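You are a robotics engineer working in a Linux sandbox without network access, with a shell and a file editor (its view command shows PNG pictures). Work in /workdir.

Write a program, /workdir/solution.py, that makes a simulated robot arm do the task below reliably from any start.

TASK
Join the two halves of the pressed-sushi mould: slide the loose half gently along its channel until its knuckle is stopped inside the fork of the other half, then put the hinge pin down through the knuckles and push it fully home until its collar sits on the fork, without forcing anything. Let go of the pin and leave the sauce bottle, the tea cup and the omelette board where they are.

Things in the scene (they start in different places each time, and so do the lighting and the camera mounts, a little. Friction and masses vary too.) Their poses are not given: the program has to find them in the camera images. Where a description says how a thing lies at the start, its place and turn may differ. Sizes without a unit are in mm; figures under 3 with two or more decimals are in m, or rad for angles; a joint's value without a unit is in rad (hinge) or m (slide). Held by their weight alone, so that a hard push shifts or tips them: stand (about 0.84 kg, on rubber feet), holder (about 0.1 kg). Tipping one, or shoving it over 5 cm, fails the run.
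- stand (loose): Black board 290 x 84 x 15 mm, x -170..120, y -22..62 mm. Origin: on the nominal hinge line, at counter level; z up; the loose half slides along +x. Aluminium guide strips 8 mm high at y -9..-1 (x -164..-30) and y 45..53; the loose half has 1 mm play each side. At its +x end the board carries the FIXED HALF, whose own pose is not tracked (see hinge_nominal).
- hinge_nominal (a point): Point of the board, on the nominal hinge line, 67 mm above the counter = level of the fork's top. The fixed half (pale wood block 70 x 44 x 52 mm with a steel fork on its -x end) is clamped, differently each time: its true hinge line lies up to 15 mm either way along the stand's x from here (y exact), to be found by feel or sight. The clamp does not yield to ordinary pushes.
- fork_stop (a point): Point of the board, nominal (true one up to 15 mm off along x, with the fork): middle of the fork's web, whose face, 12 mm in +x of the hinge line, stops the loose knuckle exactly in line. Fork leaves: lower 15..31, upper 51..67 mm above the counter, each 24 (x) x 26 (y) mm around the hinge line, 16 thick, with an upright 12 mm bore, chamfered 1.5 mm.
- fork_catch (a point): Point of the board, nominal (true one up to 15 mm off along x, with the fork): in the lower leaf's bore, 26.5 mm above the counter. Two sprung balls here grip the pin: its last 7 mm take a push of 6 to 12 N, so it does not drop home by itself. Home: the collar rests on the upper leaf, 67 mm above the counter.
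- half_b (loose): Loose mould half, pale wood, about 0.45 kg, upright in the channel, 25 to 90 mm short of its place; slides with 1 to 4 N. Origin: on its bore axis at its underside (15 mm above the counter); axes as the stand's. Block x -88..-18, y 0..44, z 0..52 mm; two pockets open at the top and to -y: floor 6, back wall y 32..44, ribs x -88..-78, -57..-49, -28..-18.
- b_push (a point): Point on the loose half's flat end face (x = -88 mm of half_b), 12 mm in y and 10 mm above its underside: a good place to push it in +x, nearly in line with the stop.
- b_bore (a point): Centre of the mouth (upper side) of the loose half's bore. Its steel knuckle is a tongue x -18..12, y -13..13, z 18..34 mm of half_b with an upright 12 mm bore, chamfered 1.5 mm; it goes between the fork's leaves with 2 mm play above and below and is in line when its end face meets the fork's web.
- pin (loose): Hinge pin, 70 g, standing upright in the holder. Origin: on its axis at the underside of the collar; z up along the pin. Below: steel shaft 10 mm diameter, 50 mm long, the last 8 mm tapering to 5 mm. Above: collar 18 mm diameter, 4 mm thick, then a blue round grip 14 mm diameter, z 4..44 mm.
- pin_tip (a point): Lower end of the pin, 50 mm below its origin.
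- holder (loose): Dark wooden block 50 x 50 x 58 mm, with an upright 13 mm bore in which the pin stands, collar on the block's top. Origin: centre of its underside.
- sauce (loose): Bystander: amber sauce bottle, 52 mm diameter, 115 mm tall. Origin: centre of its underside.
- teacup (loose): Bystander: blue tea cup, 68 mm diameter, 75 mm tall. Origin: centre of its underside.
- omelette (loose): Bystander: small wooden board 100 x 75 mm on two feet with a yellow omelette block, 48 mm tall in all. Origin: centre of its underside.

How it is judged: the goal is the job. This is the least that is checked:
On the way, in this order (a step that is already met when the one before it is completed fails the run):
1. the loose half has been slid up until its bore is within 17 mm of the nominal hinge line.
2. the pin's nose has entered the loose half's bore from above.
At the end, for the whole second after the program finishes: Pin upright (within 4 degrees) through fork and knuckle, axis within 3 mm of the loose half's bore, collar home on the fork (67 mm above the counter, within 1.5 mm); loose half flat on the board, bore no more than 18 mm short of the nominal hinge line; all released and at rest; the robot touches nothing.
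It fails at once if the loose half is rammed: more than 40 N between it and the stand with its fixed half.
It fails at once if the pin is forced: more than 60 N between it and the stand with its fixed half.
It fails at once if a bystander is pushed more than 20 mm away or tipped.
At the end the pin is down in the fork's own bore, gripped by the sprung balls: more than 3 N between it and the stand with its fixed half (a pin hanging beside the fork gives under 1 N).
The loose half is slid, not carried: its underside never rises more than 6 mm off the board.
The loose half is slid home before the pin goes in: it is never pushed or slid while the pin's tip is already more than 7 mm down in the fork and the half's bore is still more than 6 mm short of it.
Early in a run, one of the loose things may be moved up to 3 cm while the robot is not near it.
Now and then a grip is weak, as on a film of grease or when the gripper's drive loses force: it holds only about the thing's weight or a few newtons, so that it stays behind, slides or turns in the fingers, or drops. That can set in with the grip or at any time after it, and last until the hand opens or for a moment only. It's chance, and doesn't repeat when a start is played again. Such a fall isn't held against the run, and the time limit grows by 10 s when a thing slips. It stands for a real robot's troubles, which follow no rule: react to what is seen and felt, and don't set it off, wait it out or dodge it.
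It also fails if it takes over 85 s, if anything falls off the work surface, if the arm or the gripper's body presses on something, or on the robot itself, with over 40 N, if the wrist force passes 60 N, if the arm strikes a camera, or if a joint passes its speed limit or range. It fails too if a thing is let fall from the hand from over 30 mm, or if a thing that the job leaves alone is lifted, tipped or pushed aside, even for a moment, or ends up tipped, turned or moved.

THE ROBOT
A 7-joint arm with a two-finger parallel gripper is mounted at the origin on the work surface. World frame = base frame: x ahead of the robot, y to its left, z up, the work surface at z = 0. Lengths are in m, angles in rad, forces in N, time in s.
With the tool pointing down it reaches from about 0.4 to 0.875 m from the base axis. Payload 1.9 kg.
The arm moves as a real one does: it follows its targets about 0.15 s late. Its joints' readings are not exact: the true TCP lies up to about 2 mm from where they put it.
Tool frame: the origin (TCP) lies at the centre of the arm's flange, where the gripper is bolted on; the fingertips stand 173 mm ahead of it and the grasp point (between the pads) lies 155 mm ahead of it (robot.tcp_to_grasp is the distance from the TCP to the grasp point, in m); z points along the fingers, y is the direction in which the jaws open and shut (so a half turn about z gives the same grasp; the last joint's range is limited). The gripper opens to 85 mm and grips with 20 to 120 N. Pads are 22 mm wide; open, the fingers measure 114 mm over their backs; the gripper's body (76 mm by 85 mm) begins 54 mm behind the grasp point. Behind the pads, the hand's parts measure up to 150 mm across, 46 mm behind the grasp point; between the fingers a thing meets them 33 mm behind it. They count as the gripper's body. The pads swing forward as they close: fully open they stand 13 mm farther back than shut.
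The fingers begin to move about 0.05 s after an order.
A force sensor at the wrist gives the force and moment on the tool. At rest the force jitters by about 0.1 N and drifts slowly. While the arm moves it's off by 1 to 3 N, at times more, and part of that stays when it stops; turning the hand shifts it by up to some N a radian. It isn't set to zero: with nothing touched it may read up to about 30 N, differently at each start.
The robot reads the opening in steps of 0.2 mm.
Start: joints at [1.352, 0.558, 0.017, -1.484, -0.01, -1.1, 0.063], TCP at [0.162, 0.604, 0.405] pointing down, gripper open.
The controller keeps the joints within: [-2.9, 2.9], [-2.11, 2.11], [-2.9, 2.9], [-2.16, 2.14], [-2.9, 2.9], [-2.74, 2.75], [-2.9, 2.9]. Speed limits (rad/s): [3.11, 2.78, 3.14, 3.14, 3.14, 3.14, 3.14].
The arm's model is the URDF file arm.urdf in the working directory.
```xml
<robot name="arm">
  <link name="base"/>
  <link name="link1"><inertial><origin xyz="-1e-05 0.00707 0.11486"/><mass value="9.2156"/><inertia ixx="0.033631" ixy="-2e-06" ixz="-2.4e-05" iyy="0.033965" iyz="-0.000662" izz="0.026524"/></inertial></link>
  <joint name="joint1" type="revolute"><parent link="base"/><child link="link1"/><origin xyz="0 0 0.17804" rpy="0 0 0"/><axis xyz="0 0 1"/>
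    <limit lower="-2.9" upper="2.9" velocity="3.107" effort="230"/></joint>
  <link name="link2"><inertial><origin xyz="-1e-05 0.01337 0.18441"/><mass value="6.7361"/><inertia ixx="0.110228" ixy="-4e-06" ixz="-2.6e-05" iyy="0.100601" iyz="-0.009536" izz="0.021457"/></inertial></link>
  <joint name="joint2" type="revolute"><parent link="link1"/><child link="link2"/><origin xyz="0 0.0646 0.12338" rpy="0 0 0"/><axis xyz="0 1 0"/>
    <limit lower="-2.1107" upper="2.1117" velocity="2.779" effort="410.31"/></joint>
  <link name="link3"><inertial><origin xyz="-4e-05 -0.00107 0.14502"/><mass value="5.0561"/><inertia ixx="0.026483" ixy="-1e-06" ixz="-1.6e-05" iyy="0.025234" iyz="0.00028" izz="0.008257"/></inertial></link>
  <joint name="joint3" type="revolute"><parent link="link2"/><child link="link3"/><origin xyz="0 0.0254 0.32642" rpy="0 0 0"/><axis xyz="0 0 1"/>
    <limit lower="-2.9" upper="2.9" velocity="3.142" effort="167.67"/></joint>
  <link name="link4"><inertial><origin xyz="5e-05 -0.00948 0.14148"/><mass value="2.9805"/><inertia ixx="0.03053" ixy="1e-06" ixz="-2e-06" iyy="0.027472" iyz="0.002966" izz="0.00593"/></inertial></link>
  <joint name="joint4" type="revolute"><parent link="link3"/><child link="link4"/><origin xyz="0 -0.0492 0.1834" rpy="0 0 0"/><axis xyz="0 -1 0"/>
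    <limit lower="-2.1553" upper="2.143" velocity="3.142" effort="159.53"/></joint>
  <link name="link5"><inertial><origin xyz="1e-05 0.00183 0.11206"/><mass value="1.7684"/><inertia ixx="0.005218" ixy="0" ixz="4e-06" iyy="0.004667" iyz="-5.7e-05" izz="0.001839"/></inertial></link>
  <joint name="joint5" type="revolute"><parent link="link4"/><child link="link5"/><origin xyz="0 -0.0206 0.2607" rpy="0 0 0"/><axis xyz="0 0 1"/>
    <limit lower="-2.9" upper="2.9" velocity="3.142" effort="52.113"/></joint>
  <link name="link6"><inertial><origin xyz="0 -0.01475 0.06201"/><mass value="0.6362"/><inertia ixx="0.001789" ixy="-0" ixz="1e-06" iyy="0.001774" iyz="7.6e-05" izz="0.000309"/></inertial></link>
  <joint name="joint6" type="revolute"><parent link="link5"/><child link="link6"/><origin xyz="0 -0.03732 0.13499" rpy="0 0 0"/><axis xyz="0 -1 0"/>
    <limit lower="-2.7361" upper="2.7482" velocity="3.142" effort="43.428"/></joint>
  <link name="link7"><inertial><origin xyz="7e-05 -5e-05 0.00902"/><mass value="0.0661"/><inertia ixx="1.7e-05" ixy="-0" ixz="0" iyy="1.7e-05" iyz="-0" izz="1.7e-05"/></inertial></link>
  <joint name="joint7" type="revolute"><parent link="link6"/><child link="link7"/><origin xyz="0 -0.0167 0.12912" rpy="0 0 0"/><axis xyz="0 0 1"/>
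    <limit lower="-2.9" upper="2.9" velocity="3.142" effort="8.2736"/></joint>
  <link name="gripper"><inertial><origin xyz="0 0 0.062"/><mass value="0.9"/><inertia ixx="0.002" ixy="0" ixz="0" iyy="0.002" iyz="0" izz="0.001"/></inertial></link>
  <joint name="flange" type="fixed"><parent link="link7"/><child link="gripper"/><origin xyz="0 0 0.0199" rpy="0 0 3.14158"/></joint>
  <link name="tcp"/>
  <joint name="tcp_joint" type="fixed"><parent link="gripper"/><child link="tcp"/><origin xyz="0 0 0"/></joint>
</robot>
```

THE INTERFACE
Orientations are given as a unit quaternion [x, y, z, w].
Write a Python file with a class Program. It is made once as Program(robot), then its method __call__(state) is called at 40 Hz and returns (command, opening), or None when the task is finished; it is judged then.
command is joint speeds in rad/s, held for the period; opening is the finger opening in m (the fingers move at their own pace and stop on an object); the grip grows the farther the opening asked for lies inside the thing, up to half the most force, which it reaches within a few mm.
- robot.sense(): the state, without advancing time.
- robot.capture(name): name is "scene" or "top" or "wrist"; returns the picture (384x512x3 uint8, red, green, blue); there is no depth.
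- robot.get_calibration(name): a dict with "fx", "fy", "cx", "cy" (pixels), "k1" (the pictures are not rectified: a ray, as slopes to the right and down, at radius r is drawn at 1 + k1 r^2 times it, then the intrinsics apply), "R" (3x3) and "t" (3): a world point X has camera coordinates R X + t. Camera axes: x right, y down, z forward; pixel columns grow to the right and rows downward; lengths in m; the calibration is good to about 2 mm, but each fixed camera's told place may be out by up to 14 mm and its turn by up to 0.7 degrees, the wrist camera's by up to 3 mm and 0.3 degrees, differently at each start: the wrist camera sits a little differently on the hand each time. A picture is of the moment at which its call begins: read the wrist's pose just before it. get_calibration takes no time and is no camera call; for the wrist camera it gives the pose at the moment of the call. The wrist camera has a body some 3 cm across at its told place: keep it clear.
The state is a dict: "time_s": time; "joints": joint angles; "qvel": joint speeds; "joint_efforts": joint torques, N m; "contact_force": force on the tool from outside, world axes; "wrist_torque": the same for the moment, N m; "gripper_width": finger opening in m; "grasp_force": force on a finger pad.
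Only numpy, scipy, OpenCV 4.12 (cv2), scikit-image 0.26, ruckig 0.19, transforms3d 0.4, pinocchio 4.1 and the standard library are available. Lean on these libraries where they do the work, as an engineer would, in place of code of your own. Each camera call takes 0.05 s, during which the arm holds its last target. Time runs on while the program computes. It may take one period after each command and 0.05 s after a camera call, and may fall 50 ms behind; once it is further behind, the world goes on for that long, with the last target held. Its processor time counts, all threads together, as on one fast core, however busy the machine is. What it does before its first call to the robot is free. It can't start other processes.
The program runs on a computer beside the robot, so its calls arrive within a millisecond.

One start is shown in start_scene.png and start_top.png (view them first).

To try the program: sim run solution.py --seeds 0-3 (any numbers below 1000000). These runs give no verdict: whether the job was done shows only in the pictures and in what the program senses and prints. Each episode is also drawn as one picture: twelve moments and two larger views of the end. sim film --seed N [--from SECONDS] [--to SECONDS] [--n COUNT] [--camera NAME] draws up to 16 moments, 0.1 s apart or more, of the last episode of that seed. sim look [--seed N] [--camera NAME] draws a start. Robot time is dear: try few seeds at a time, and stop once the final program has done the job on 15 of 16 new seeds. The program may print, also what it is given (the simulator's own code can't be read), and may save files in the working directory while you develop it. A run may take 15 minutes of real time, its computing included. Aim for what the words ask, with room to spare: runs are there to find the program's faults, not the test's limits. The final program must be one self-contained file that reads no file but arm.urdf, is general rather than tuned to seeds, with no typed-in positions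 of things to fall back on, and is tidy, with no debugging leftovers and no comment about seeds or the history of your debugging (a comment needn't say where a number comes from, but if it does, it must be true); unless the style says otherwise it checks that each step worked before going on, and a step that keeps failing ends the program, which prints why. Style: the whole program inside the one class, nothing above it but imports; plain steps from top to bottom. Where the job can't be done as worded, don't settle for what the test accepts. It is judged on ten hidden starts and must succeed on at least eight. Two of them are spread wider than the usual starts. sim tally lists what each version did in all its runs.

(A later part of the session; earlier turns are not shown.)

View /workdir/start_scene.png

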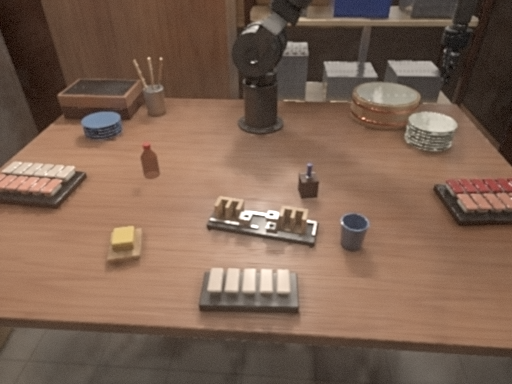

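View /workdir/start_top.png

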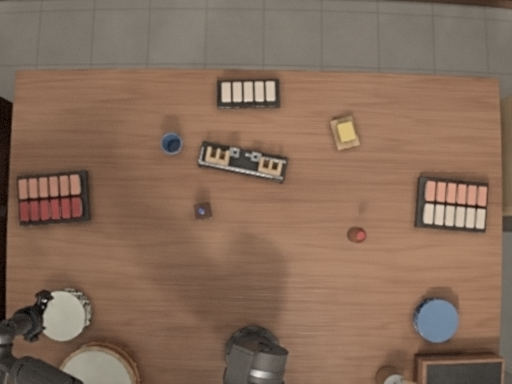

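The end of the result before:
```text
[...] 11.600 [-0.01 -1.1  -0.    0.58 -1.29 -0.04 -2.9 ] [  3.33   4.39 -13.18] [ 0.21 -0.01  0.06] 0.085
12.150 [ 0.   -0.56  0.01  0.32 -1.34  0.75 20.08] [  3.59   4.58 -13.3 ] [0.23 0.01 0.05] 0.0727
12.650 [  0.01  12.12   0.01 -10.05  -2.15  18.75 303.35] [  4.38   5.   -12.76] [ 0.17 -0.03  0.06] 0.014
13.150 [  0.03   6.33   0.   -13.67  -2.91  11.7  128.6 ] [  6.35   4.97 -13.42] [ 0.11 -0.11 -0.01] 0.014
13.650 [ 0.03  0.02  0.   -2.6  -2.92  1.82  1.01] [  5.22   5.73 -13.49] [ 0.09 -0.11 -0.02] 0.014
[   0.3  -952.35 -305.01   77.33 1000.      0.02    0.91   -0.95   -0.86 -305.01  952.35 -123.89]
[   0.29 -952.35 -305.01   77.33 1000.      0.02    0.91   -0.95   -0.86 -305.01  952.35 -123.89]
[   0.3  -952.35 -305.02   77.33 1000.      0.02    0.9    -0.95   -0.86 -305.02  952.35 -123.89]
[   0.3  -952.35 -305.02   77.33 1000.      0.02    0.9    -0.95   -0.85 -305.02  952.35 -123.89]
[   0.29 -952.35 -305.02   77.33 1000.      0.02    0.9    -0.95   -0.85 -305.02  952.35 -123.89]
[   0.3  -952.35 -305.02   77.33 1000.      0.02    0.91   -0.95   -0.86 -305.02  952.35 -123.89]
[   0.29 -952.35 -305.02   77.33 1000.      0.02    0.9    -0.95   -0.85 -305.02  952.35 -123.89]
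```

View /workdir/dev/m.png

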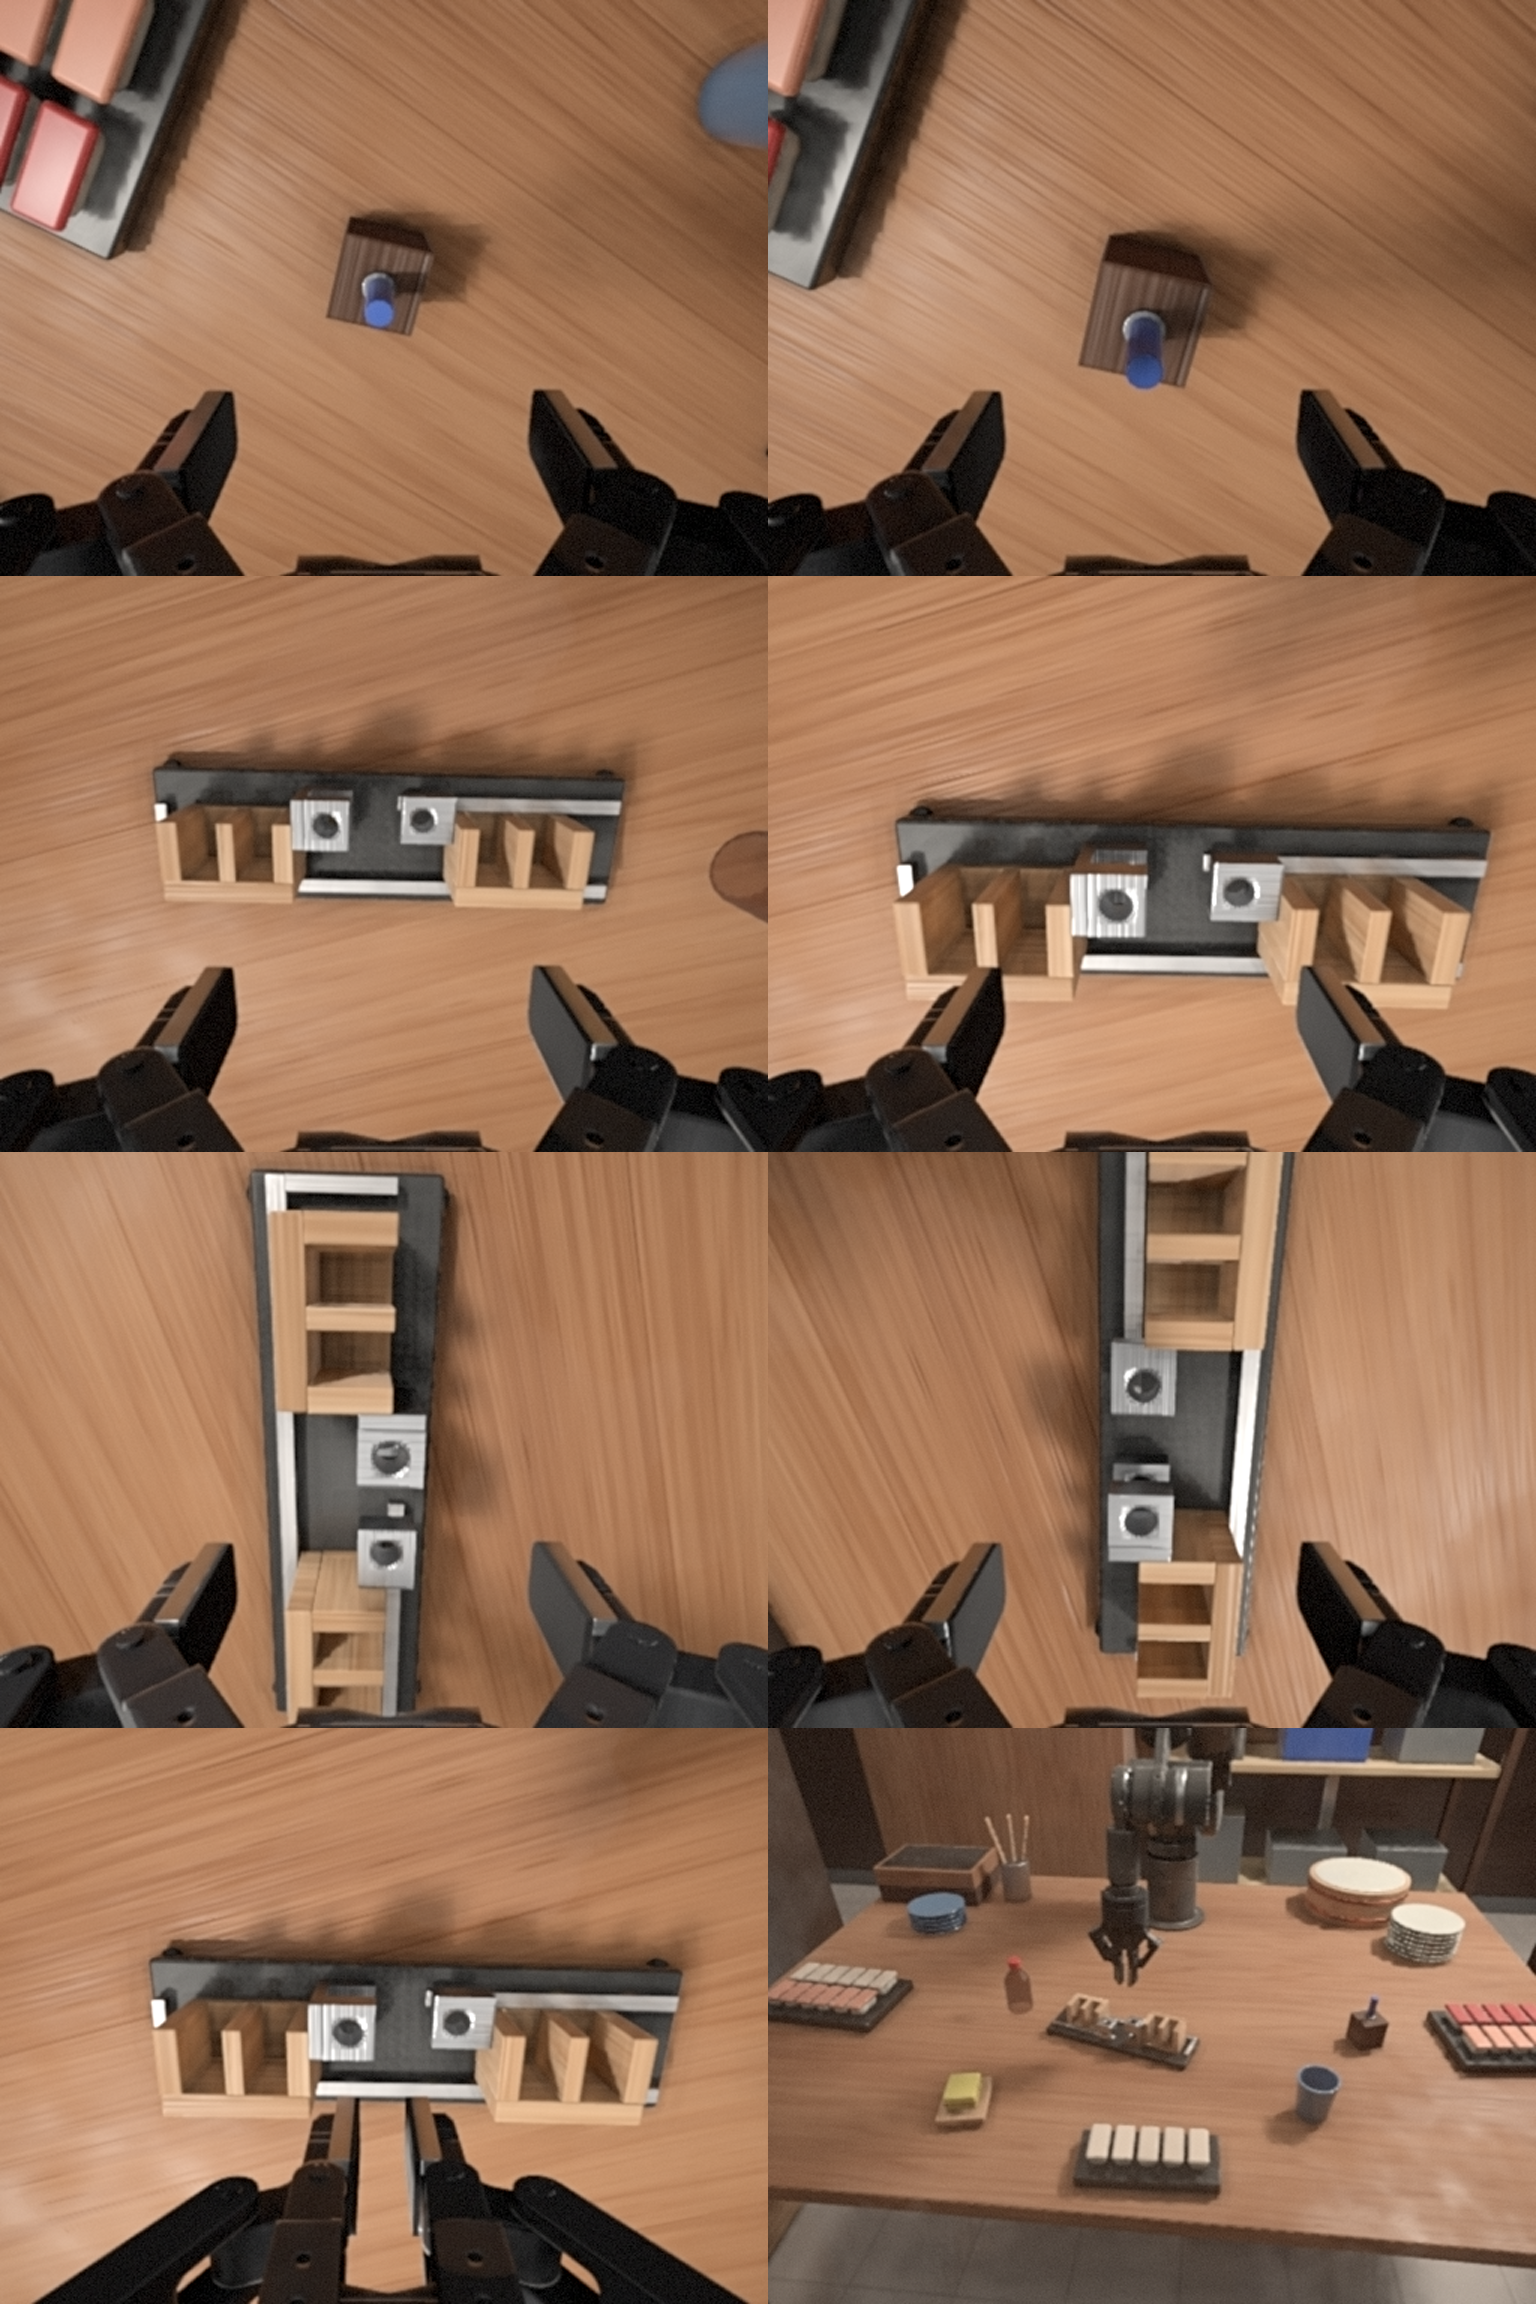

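```bash
cd /workdir; cat > dev/a_head.py <<'E'
import cv2
import numpy as np
import pinocchio
from scipy.optimize import least_squares


class Program:
    """Slides the loose mould half into the fork, then pins the hinge.

    Steps are generators that yield one command per period. A hand pose is
    [x, y, z, yaw, tilt]: the grasp point, the turn about the vertical and the tilt about the
    jaw axis. Lengths are in m, except in the tables of shapes, which are in mm.
    """

    PERIOD = 0.025
    ELBOW = -0.7                # joint 3 stays here, which lets the hand work close to the base
    JOINT_SPEED = 2.1
    TRAVEL_Z = 0.21             # a pin in the hand clears the bottle
    FORK_TOP = 0.067
    HOLDER_TOP = 0.058
    SHAFT = 0.050
    GRIP_AT = 0.026             # grasp point above the collar's underside

    # Boxes (x0, x1, y0, y1, z0, z1) of the board, the fixed half and the loose half.
    BOARD, FIXED, LOOSE = range(3)
    BOXES = (
        [(-170, 120, -22, 62, 2, 15), (-164, -30, -9, -1, 15, 23), (-164, 114, 45, 53, 15, 23)],
        [(-12, 18, -13, 13, 51, 67), (18, 88, 32, 44, 15, 67), (18, 28, 0, 32, 15, 67),
         (49, 57, 0, 32, 15, 67), (78, 88, 0, 32, 15, 67)],
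        [(-18, 12, -13, 13, 33, 49), (-88, -18, 32, 44, 15, 67), (-28, -18, 0, 32, 15, 67),
         (-57, -49, 0, 32, 15, 67), (-88, -78, 0, 32, 15, 67)])

    # Patches (x0, x1, y0, y1, brightness, warmth) seen from above; the first is the surround.
    STAND_LOOK = [(-190, 140, -42, 82, 0, 0), (-170, 120, -22, 62, -60, -90),
                  (-164, 114, 45, 53, 60, -90), (-164, -30, -9, -1, 30, -90),
                  (18, 88, 0, 44, 20, 0), (-145, -75, 0, 44, 20, 0), (-12, 18, -13, 13, 20, -90)]
    FIXED_LOOK = [(-16, 88, -18, 44, -60, -110), (18, 88, 0, 44, 30, 0), (28, 49, 0, 32, -20, 0),
                  (57, 78, 0, 32, -20, 0), (-12, 18, -13, 13, 50, -110), (-5, 5, -5, 5, -60, -110)]
    LOOSE_LOOK = [(-94, -12, 14, 44, -50, -110), (-88, -18, 14, 44, 30, 0),
                  (-78, -57, 14, 32, -20, 0), (-49, -28, 14, 32, -20, 0)]
    KNUCKLE_LOOK = [(-18, 12, -17, 17, -60, -110), (-18, 12, -13, 13, 50, -110),
                    (-5, 5, -5, 5, -60, -110)]
    BOARD_LOOK = [(-190, 140, -20, -10, 0, 0), (-170, 120, -20, -10, -60, -110)]

    class Failed(Exception):
        """A step that cannot be completed."""

    def __init__(self, robot):
        cv2.setNumThreads(1)
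        self.robot = robot
        self.model = pinocchio.buildModelFromUrdf("arm.urdf")
        self.data = self.model.createData()
        self.tcp = self.model.getFrameId("tcp")
        self.state = robot.sense()
        self.joints = np.array(self.state["joints"])    # as commanded
        hand = self.hand()
        self.pose = np.r_[hand.translation, np.arctan2(*hand.rotation[1::-1, 0]), 0.0]
        self.opening = 0.085
        self.mount_error = np.zeros(6)                  # wrist camera's shift and turn
        # Hinge x, y; stand yaw; then from the hinge: board x; loose half x, y, yaw.
        self.mould = np.zeros(7)
        self.steps = self.run()

    def __call__(self, state):
        self.state = state
        try:
            return next(self.steps, None)
        except self.Failed as reason:
            print(f"Giving up: {reason}")
            return None

E
cat > dev/d_vision.py <<'E'
    # ---- Pictures ----

    def picture(self, camera="wrist"):
        self.state = self.robot.sense()
        view = dict(self.robot.get_calibration(camera), camera=camera, hand=self.hand())
        view["image"] = self.robot.capture(camera).astype(np.float32)
        return view

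    def project(self, view, points, mount_error=None):
        """Pixels of world points."""
        local = points @ view["R"].T + view["t"]
        if view["camera"] == "wrist":
            error = self.mount_error if mount_error is None else mount_error
            local = local @ pinocchio.exp3(error[3:]).T + error[:3]
        slope = local[..., :2] / local[..., 2:]
        slope = slope * (1 + view["k1"] * (slope ** 2).sum(-1, keepdims=True))
        return slope * [view["fx"], view["fy"]] + [view["cx"], view["cy"]]

    @staticmethod
    def sample(view, pixels):
        return cv2.remap(view["image"], pixels.astype(np.float32), None, cv2.INTER_LINEAR,
                         borderMode=cv2.BORDER_REPLICATE)

    @staticmethod
    def turn(yaw):
        return pinocchio.rpy.rpyToMatrix(0.0, 0.0, yaw)

    def plan_view(self, view, centre, half_size, cell, yaw=0.0):
        """The picture redrawn on a level grid about centre, and that grid's world points."""
        xs, ys = (cell * np.arange(-round(h / cell), round(h / cell) + 1) for h in half_size)
        grid = np.dstack([*np.meshgrid(xs, ys), np.zeros((len(ys), len(xs)))])
        grid = grid @ self.turn(yaw).T + centre
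        return self.sample(view, self.project(view, grid)), grid

    def match(self, view, look, centre, reach, yaws, cell_mm):
        """Best (score, origin, yaw) for a pattern whose origin is within reach (x, y) of centre."""
        x0, x1, y0, y1 = look[0][:4]
        middle = np.array([x0 + x1, y0 + y1, 0]) / 2
        cells = np.array([x1 - x0, y1 - y0]) // (2 * cell_mm)
        x, y = np.meshgrid(*(m + cell_mm * np.arange(-n, n + 1) for m, n in zip(middle, cells)))
        pattern = np.zeros((*x.shape, 2), np.float32)
        for x0, x1, y0, y1, *shade in look:
            pattern[(x >= x0) & (x <= x1) & (y >= y0) & (y <= y1)] = shade
        found = []
        for yaw in yaws:
            offset = self.turn(yaw) @ middle / 1000
            plan, grid = self.plan_view(view, centre + offset, cells * cell_mm / 1000 + reach,
                                        cell_mm / 1000, yaw)
            shades = cv2.transform(plan, np.array([[1 / 3, 1 / 3, 1 / 3], [2, 0, -2]]))
            _, score, _, (col, row) = cv2.minMaxLoc(
                cv2.matchTemplate(shades, pattern, cv2.TM_CCOEFF_NORMED))
            found.append((score, grid[row + cells[1], col + cells[0]] - offset, yaw))
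        return max(found, key=lambda item: item[0])

    # ---- Seeing the mould ----

    def on_part(self, part, points, mould=None):
        """World position of points given in a part's frame, with z above the counter."""
        x, y, yaw, board_x, loose_x, loose_y, loose_yaw = self.mould if mould is None else mould
        points = np.asarray(points, float)
        if part == self.BOARD:
            points = points + [board_x, 0, 0]
        if part == self.LOOSE:
            points = points @ self.turn(loose_yaw).T + [loose_x, loose_y, 0]
        return points @ self.turn(yaw).T + [x, y, 0]

    def rough_mould(self, view, middle, yaw):
        """The mould to a few mm from one wrist picture, trying the stand both ways round."""
        guesses = []
        for way in (yaw, yaw - np.copysign(np.pi, yaw)):
            near = np.r_[middle[:2], self.FORK_TOP] + self.turn(way) @ [0.025, -0.02, 0]
            fixed, hinge, way = self.match(view, self.FIXED_LOOK, near, (0.08, 0.07),
                                           way + np.radians(np.arange(-14, 15, 2)), 2)
            along = self.turn(way)[:, 0]
            loose, bore, _ = self.match(view, self.KNUCKLE_LOOK,
                                        np.r_[hinge[:2], 0.049] - 0.07 * along, (0.06, 0.006), [way], 1)
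            board, origin, _ = self.match(view, self.BOARD_LOOK, np.r_[hinge[:2], 0.015],
                                          (0.018, 0.002), [way], 1)
            guesses.append((fixed + loose + board, np.r_[
                hinge[:2], way, (origin - hinge) @ along, (bore - hinge) @ along, 0, 0]))
        return max(guesses, key=lambda guess: guess[0])[1]

    def part_edges(self, part):
        """Rows (point, outward normal, height of the face below) along a part's top edges."""
        rows = []
        for x0, x1, y0, y1, z0, z1 in self.BOXES[part]:
            gap = 5 if part == self.BOARD else 2.5
            for x in np.arange(x0 + 2, x1 - 1, gap):
                rows += [(x, y0, z1, 0, -1, 0, z1 - z0), (x, y1, z1, 0, 1, 0, z1 - z0)]
            for y in np.arange(y0 + 2, y1 - 1, gap):
                rows += [(x0, y, z1, -1, 0, 0, z1 - z0), (x1, y, z1, 1, 0, 0, z1 - z0)]
        if part != self.BOARD:
            throat = self.BOXES[part][0][5] - 1.5
            for angle in np.linspace(0, 2 * np.pi, 20, endpoint=False):
                cos, sin = np.cos(angle), np.sin(angle)
                rows.append((6 * cos, 6 * sin, throat, cos, sin, 0, 0))
        return np.array(rows) / 1000

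    def hidden(self, points, eye):
        """Which points have a piece of the mould between them and the eye."""
        blocked = np.zeros(len(points), bool)
        for part, boxes in enumerate(self.BOXES):
            origin = self.on_part(part, np.zeros(3))
            axes = (self.on_part(part, np.eye(3)) - origin).T
            start, ray = (points - origin) @ axes, (eye - points) @ axes + 1e-12
            for box in boxes:
                cross = (np.reshape(box, (3, 2)) / 1000 - start[..., None]) / ray[..., None]
                blocked |= np.maximum(cross.min(2).max(1), 0) < cross.max(2).min(1)
        return blocked

    def find_edges(self, view, part, reach):
        """Model points, the image edges within reach pixels of them, and the edges' normals."""
        rows = self.part_edges(part)
        points, outward, face = rows[:, :3], rows[:, 3:6], rows[:, 6]
        up = np.array([0.0, 0.0, 1.0])
        pixels, beside, ahead, below = (
            self.project(view, self.on_part(part, points + shift))
            for shift in (0, outward, np.cross(up, outward), -face[:, None] * up))
        normals = (ahead - pixels) @ [[0, 1], [-1, 0]]
        normals /= np.linalg.norm(normals, axis=1, keepdims=True)
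        normals *= np.sign(((beside - pixels) * normals).sum(1, keepdims=True))
        # A side face seen as a thin sliver makes a double edge, which is left out.
        face_width = ((below - pixels) * normals).sum(1)
        clear = points + np.where(face[:, None] > 0, 0.5 * outward - 0.0001 * up, 0.002 * up)
        fingertips = self.project(view, view["hand"].act(np.array([0.011, 0, 0.018])))
        usable = (((face_width < 0.5) | (face_width > 4))
                  & (pixels > 8).all(1) & (pixels < [504, fingertips[1] - 4]).all(1)
                  & ~self.hidden(self.on_part(part, clear), -view["R"].T @ view["t"]))
        steps = np.arange(-reach - 1, reach + 1.01, 0.25)
        profile = self.sample(view, pixels[:, None] + steps[:, None] * normals[:, None])
        contrast = np.linalg.norm(profile[:, 6:] - profile[:, :-6], axis=2)
        steps = steps[3:-3]
        peak = (contrast[:, 1:-1] >= contrast[:, :-2]) & (contrast[:, 1:-1] > contrast[:, 2:])
        merit = peak * contrast[:, 1:-1] * np.exp(-0.5 * (steps[1:-1] / reach) ** 2)
        edges = pixels + steps[1:-1][merit.argmax(1), None] * normals
        found = usable & (merit.max(1) > 15)
        return points[found], edges[found], normals[found], usable.sum()

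    def fit_mould(self, views, calibrate=False):
        """Fits the mould, and if asked the camera mount, to the edges in wrist pictures.

        Returns whether enough of each half's edges lie where the fit puts them.
        """
        spread = np.array([0.05, 0.05, 0.2, 0.02, 0.05, 0.001, 0.02] + [0.002] * 3 + [0.002] * 3)
        free = 13 if calibrate else 7
        prior = np.r_[self.mould[:5], np.zeros(8)][:free]

        def misses(values):
            error = values[7:] if calibrate else None
            return [((self.project(view, self.on_part(part, points, values[:7]), error) - edges)
                     * normals).sum(1) for view, part, points, edges, normals, _ in pairs]

        def weighted(values):
            miss = np.concatenate(misses(values))
            softened = np.sign(miss) * softness * np.sqrt(np.log1p((miss / softness) ** 2))
            return np.r_[softened, (values - prior) / spread[:free]]

        values = np.r_[self.mould, self.mount_error][:free]
        for reach in (8, 5, 3, 2):
            softness = reach / 4
            pairs = [(view, part, *self.find_edges(view, part, reach))
                     for view in views for part in range(3)]
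            values = least_squares(weighted, values, x_scale="jac", max_nfev=8, ftol=1e-3).x
            self.mould = values[:7]
            if calibrate:
                self.mount_error = values[7:]
        hits = np.reshape([(abs(miss) < 1).sum() for miss in misses(values)], (-1, 3)).sum(0)
        expected = np.reshape([pair[-1] for pair in pairs], (-1, 3)).sum(0)
        self.dbg = (hits / np.maximum(expected, 1), expected)
        return bool((hits > 0.45 * expected)[self.FIXED:].all())

E
cat > dev/t1.py <<'E'
import pickle,time,numpy as np,cv2,pinocchio
exec(open('dev/a_head.py').read()+open('dev/d_vision.py').read())
cv2.setNumThreads(1)
np.set_printoptions(precision=2,suppress=True,linewidth=200)
S,L=pickle.load(open('dev/p1.pkl','rb'))
V=[dict(c,camera=n,hand=pinocchio.SE3(T),image=i.astype(np.float32)) for n,T,c,i in S]
P=Program.__new__(Program);P.mount_error=np.zeros(6)
for k in (4,5,6,7,8):
    t=time.time();P.mould=P.rough_mould(V[k],np.array([.56,-.05]),1.3);print(k,P.mould*1000,time.time()-t)
    t=time.time();ok=P.fit_mould([V[k]]);print('  ',P.mould*1000,ok,P.dbg,time.time()-t)
for ks in ([6,7],[4,6,7],[5,6,7],[4,5,6,7,8]):
    P.mount_error=np.zeros(6);t=time.time();ok=P.fit_mould([V[k] for k in ks],True);print(ks,P.mould*1000,P.mount_error*1000,ok,P.dbg,time.time()-t)
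I=[]
for k in (4,5,6,7):
    im=cv2.resize(V[k]['image'][...,::-1].astype(np.uint8),None,fx=2,fy=2,interpolation=cv2.INTER_CUBIC)
    for p in range(3):
        pts,e,n,_=P.find_edges(V[k],p,2)
        for u in P.project(V[k],P.on_part(p,pts)): cv2.circle(im,tuple(np.round(u*2+.5).astype(int)),1,(0,255,0),-1)
    I.append(im[:600])
cv2.imwrite('dev/m.png',np.vstack([np.hstack(I[:2]),np.hstack(I[2:])]))
for i in range(48):
    v=dict(V[0],image=cv2.imread(f'dev/top/{i}.png')[...,::-1].astype(np.float32))
    t=time.time();s,o,y=P.match(v,P.STAND_LOOK,np.array([.6,0,.04]),(.4,.4),np.radians(np.arange(0,180,6)),5);print(i,round(s,2),o[:2],round(np.degrees(y)),round(time.time()-t,2),end=' | ')
E
python3 dev/t1.py
```

View /workdir/dev/m.png

```text
4 [ 585.26  -26.84 1265.09  -10.    -52.      0.      0.  ] 0.09322834014892578
   [ 584.85  -26.56 1287.69   -8.81  -53.4     0.13    2.95] True (array([0.7 , 0.94, 0.88]), array([103, 163, 168])) 0.05243229866027832
5 [ 534.71 -102.46 1369.81   18.    -40.      0.      0.  ] 0.09282135963439941
   [ 536.07 -102.85 1382.05   17.94  -39.78   -1.18    1.06] False (array([0.2 , 0.  , 0.28]), array([76,  0, 18])) 0.056345462799072266
6 [ 588.42  -29.87 1300.     -8.    -53.      0.      0.  ] 0.09407949447631836
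   [ 587.39  -30.26 1289.14  -11.55  -53.      0.      0.  ] False (array([0.65, 0.71, 0.  ]), array([106, 172,   0])) 0.04915189743041992
7 [ 588.1   -23.55 1300.    -11.    -53.      0.      0.  ] 0.08790278434753418
   [ 587.6   -24.77 1291.82  -11.02  -52.92    0.01   -6.7 ] True (array([0.71, 1.  , 0.82]), array([105,  12, 145])) 0.04555940628051758
8 [ 585.26  -26.84 1265.09  -10.    -53.      0.      0.  ] 0.09153270721435547
   [ 584.89  -26.96 1288.48   -8.75  -53.47    0.04    1.38] True (array([0.86, 0.9 , 0.87]), array([ 42, 114, 101])) 0.04373431205749512
[6, 7] [ 587.62  -27.68 1290.42   -7.06  -52.64   -0.     -5.06] [ 0.67  2.58  0.2   0.18 -0.32 -0.15] True (array([0.6 , 0.87, 0.86]), array([204, 191, 145])) 0.1147308349609375
[4, 6, 7] [ 587.72  -27.38 1286.91  -10.07  -53.3     0.22    0.17] [ 0.98  2.81  0.85  0.27 -2.88 -1.55] True (array([0.68, 0.84, 0.85]), array([314, 352, 315])) 0.1699213981628418
[5, 6, 7] [ 587.7   -27.63 1288.31  -10.22  -52.8     0.07   -3.31] [ 0.52  2.51  0.24 -0.39 -0.43 -0.2 ] True (array([0.69, 0.86, 0.83]), array([260, 269, 222])) 0.1705458164215088
[4, 5, 6, 7, 8] [ 587.74  -27.53 1286.49   -9.94  -53.12    0.1    -1.13] [ 1.1   2.46  0.45 -1.12 -3.32 -2.09] True (array([0.64, 0.88, 0.86]), array([397, 555, 500])) 0.25582027435302734
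0 0.7 [ 0.59 -0.03] 72 0.2 | 1 0.7 [0.6 0.2] 102 0.19 | 2 0.69 [ 0.6  -0.03] 78 0.19 | 3 0.66 [0.5  0.04] 90 0.18 | 4 0.75 [0.52 0.15] 78 0.17 | 5 0.73 [0.55 0.15] 84 0.18 | 6 0.68 [0.55 0.04] 84 0.18 | 7 0.59 [ 0.62 -0.01] 78 0.19 | 8 0.65 [0.56 0.14] 96 0.18 | 9 0.63 [ 0.5 -0.1] 96 0.19 | 10 0.68 [ 0.52 -0.11] 78 0.19 | 11 0.63 [ 0.55 -0.06] 72 0.2 | 12 0.71 [0.48 0.14] 78 0.19 | 13 0.62 [0.5  0.12] 84 0.19 | 14 0.7 [0.54 0.07] 102 0.21 | 15 0.66 [0.49 0.01] 78 0.2 | 16 0.66 [0.48 0.12] 84 0.2 | 17 0.79 [0.63 0.03] 84 0.2 | 18 0.74 [0.53 0.1 ] 78 0.19 | 19 0.67 [0.56 0.14] 78 0.19 | 20 0.7 [0.59 0.08] 90 0.21 | 21 0.6 [0.62 0.03] 72 0.2 | 22 0.63 [0.66 0.05] 96 0.2 | 23 0.65 [ 0.57 -0.03] 78 0.2 | 24 0.72 [0.52 0.09] 90 0.21 | 25 0.63 [ 0.45 -0.13] 90 0.21 | 26 0.72 [0.61 0.08] 96 0.2 | 27 0.64 [ 0.68 -0.06] 84 0.2 | 28 0.63 [0.58 0.18] 72 0.19 | 29 0.67 [0.54 0.13] 84 0.19 | 30 0.7 [ 0.51 -0.08] 96 0.2 | 31 0.62 [0.56 0.01] 90 0.2 | 32 0.66 [0.59 0.04] 84 0.2 | 33 0.63 [0.59 0.08] 78 0.2 | 34 0.74 [0.47 0.03] 96 0.21 | 35 0.63 [0.46 0.06] 108 0.22 | 36 0.6 [0.64 0.14] 84 0.21 | 37 0.69 [0.53 0.01] 96 0.19 | 38 0.61 [0.46 0.04] 96 0.19 | 39 0.69 [0.45 0.06] 84 0.2 | 40 0.65 [ 0.53 -0.01] 78 0.2 | 41 0.68 [0.49 0.09] 102 0.19 | 42 0.6 [ 0.56 -0.03] 96 0.21 | 43 0.7 [ 0.49 -0.05] 102 0.2 | 44 0.62 [ 0.5  -0.07] 108 0.21 | 45 0.71 [0.59 0.15] 102 0.22 | 46 0.64 [ 0.64 -0.1 ] 96 0.21 | 47 0.65 [0.56 0.1 ] 78 0.2 |
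```

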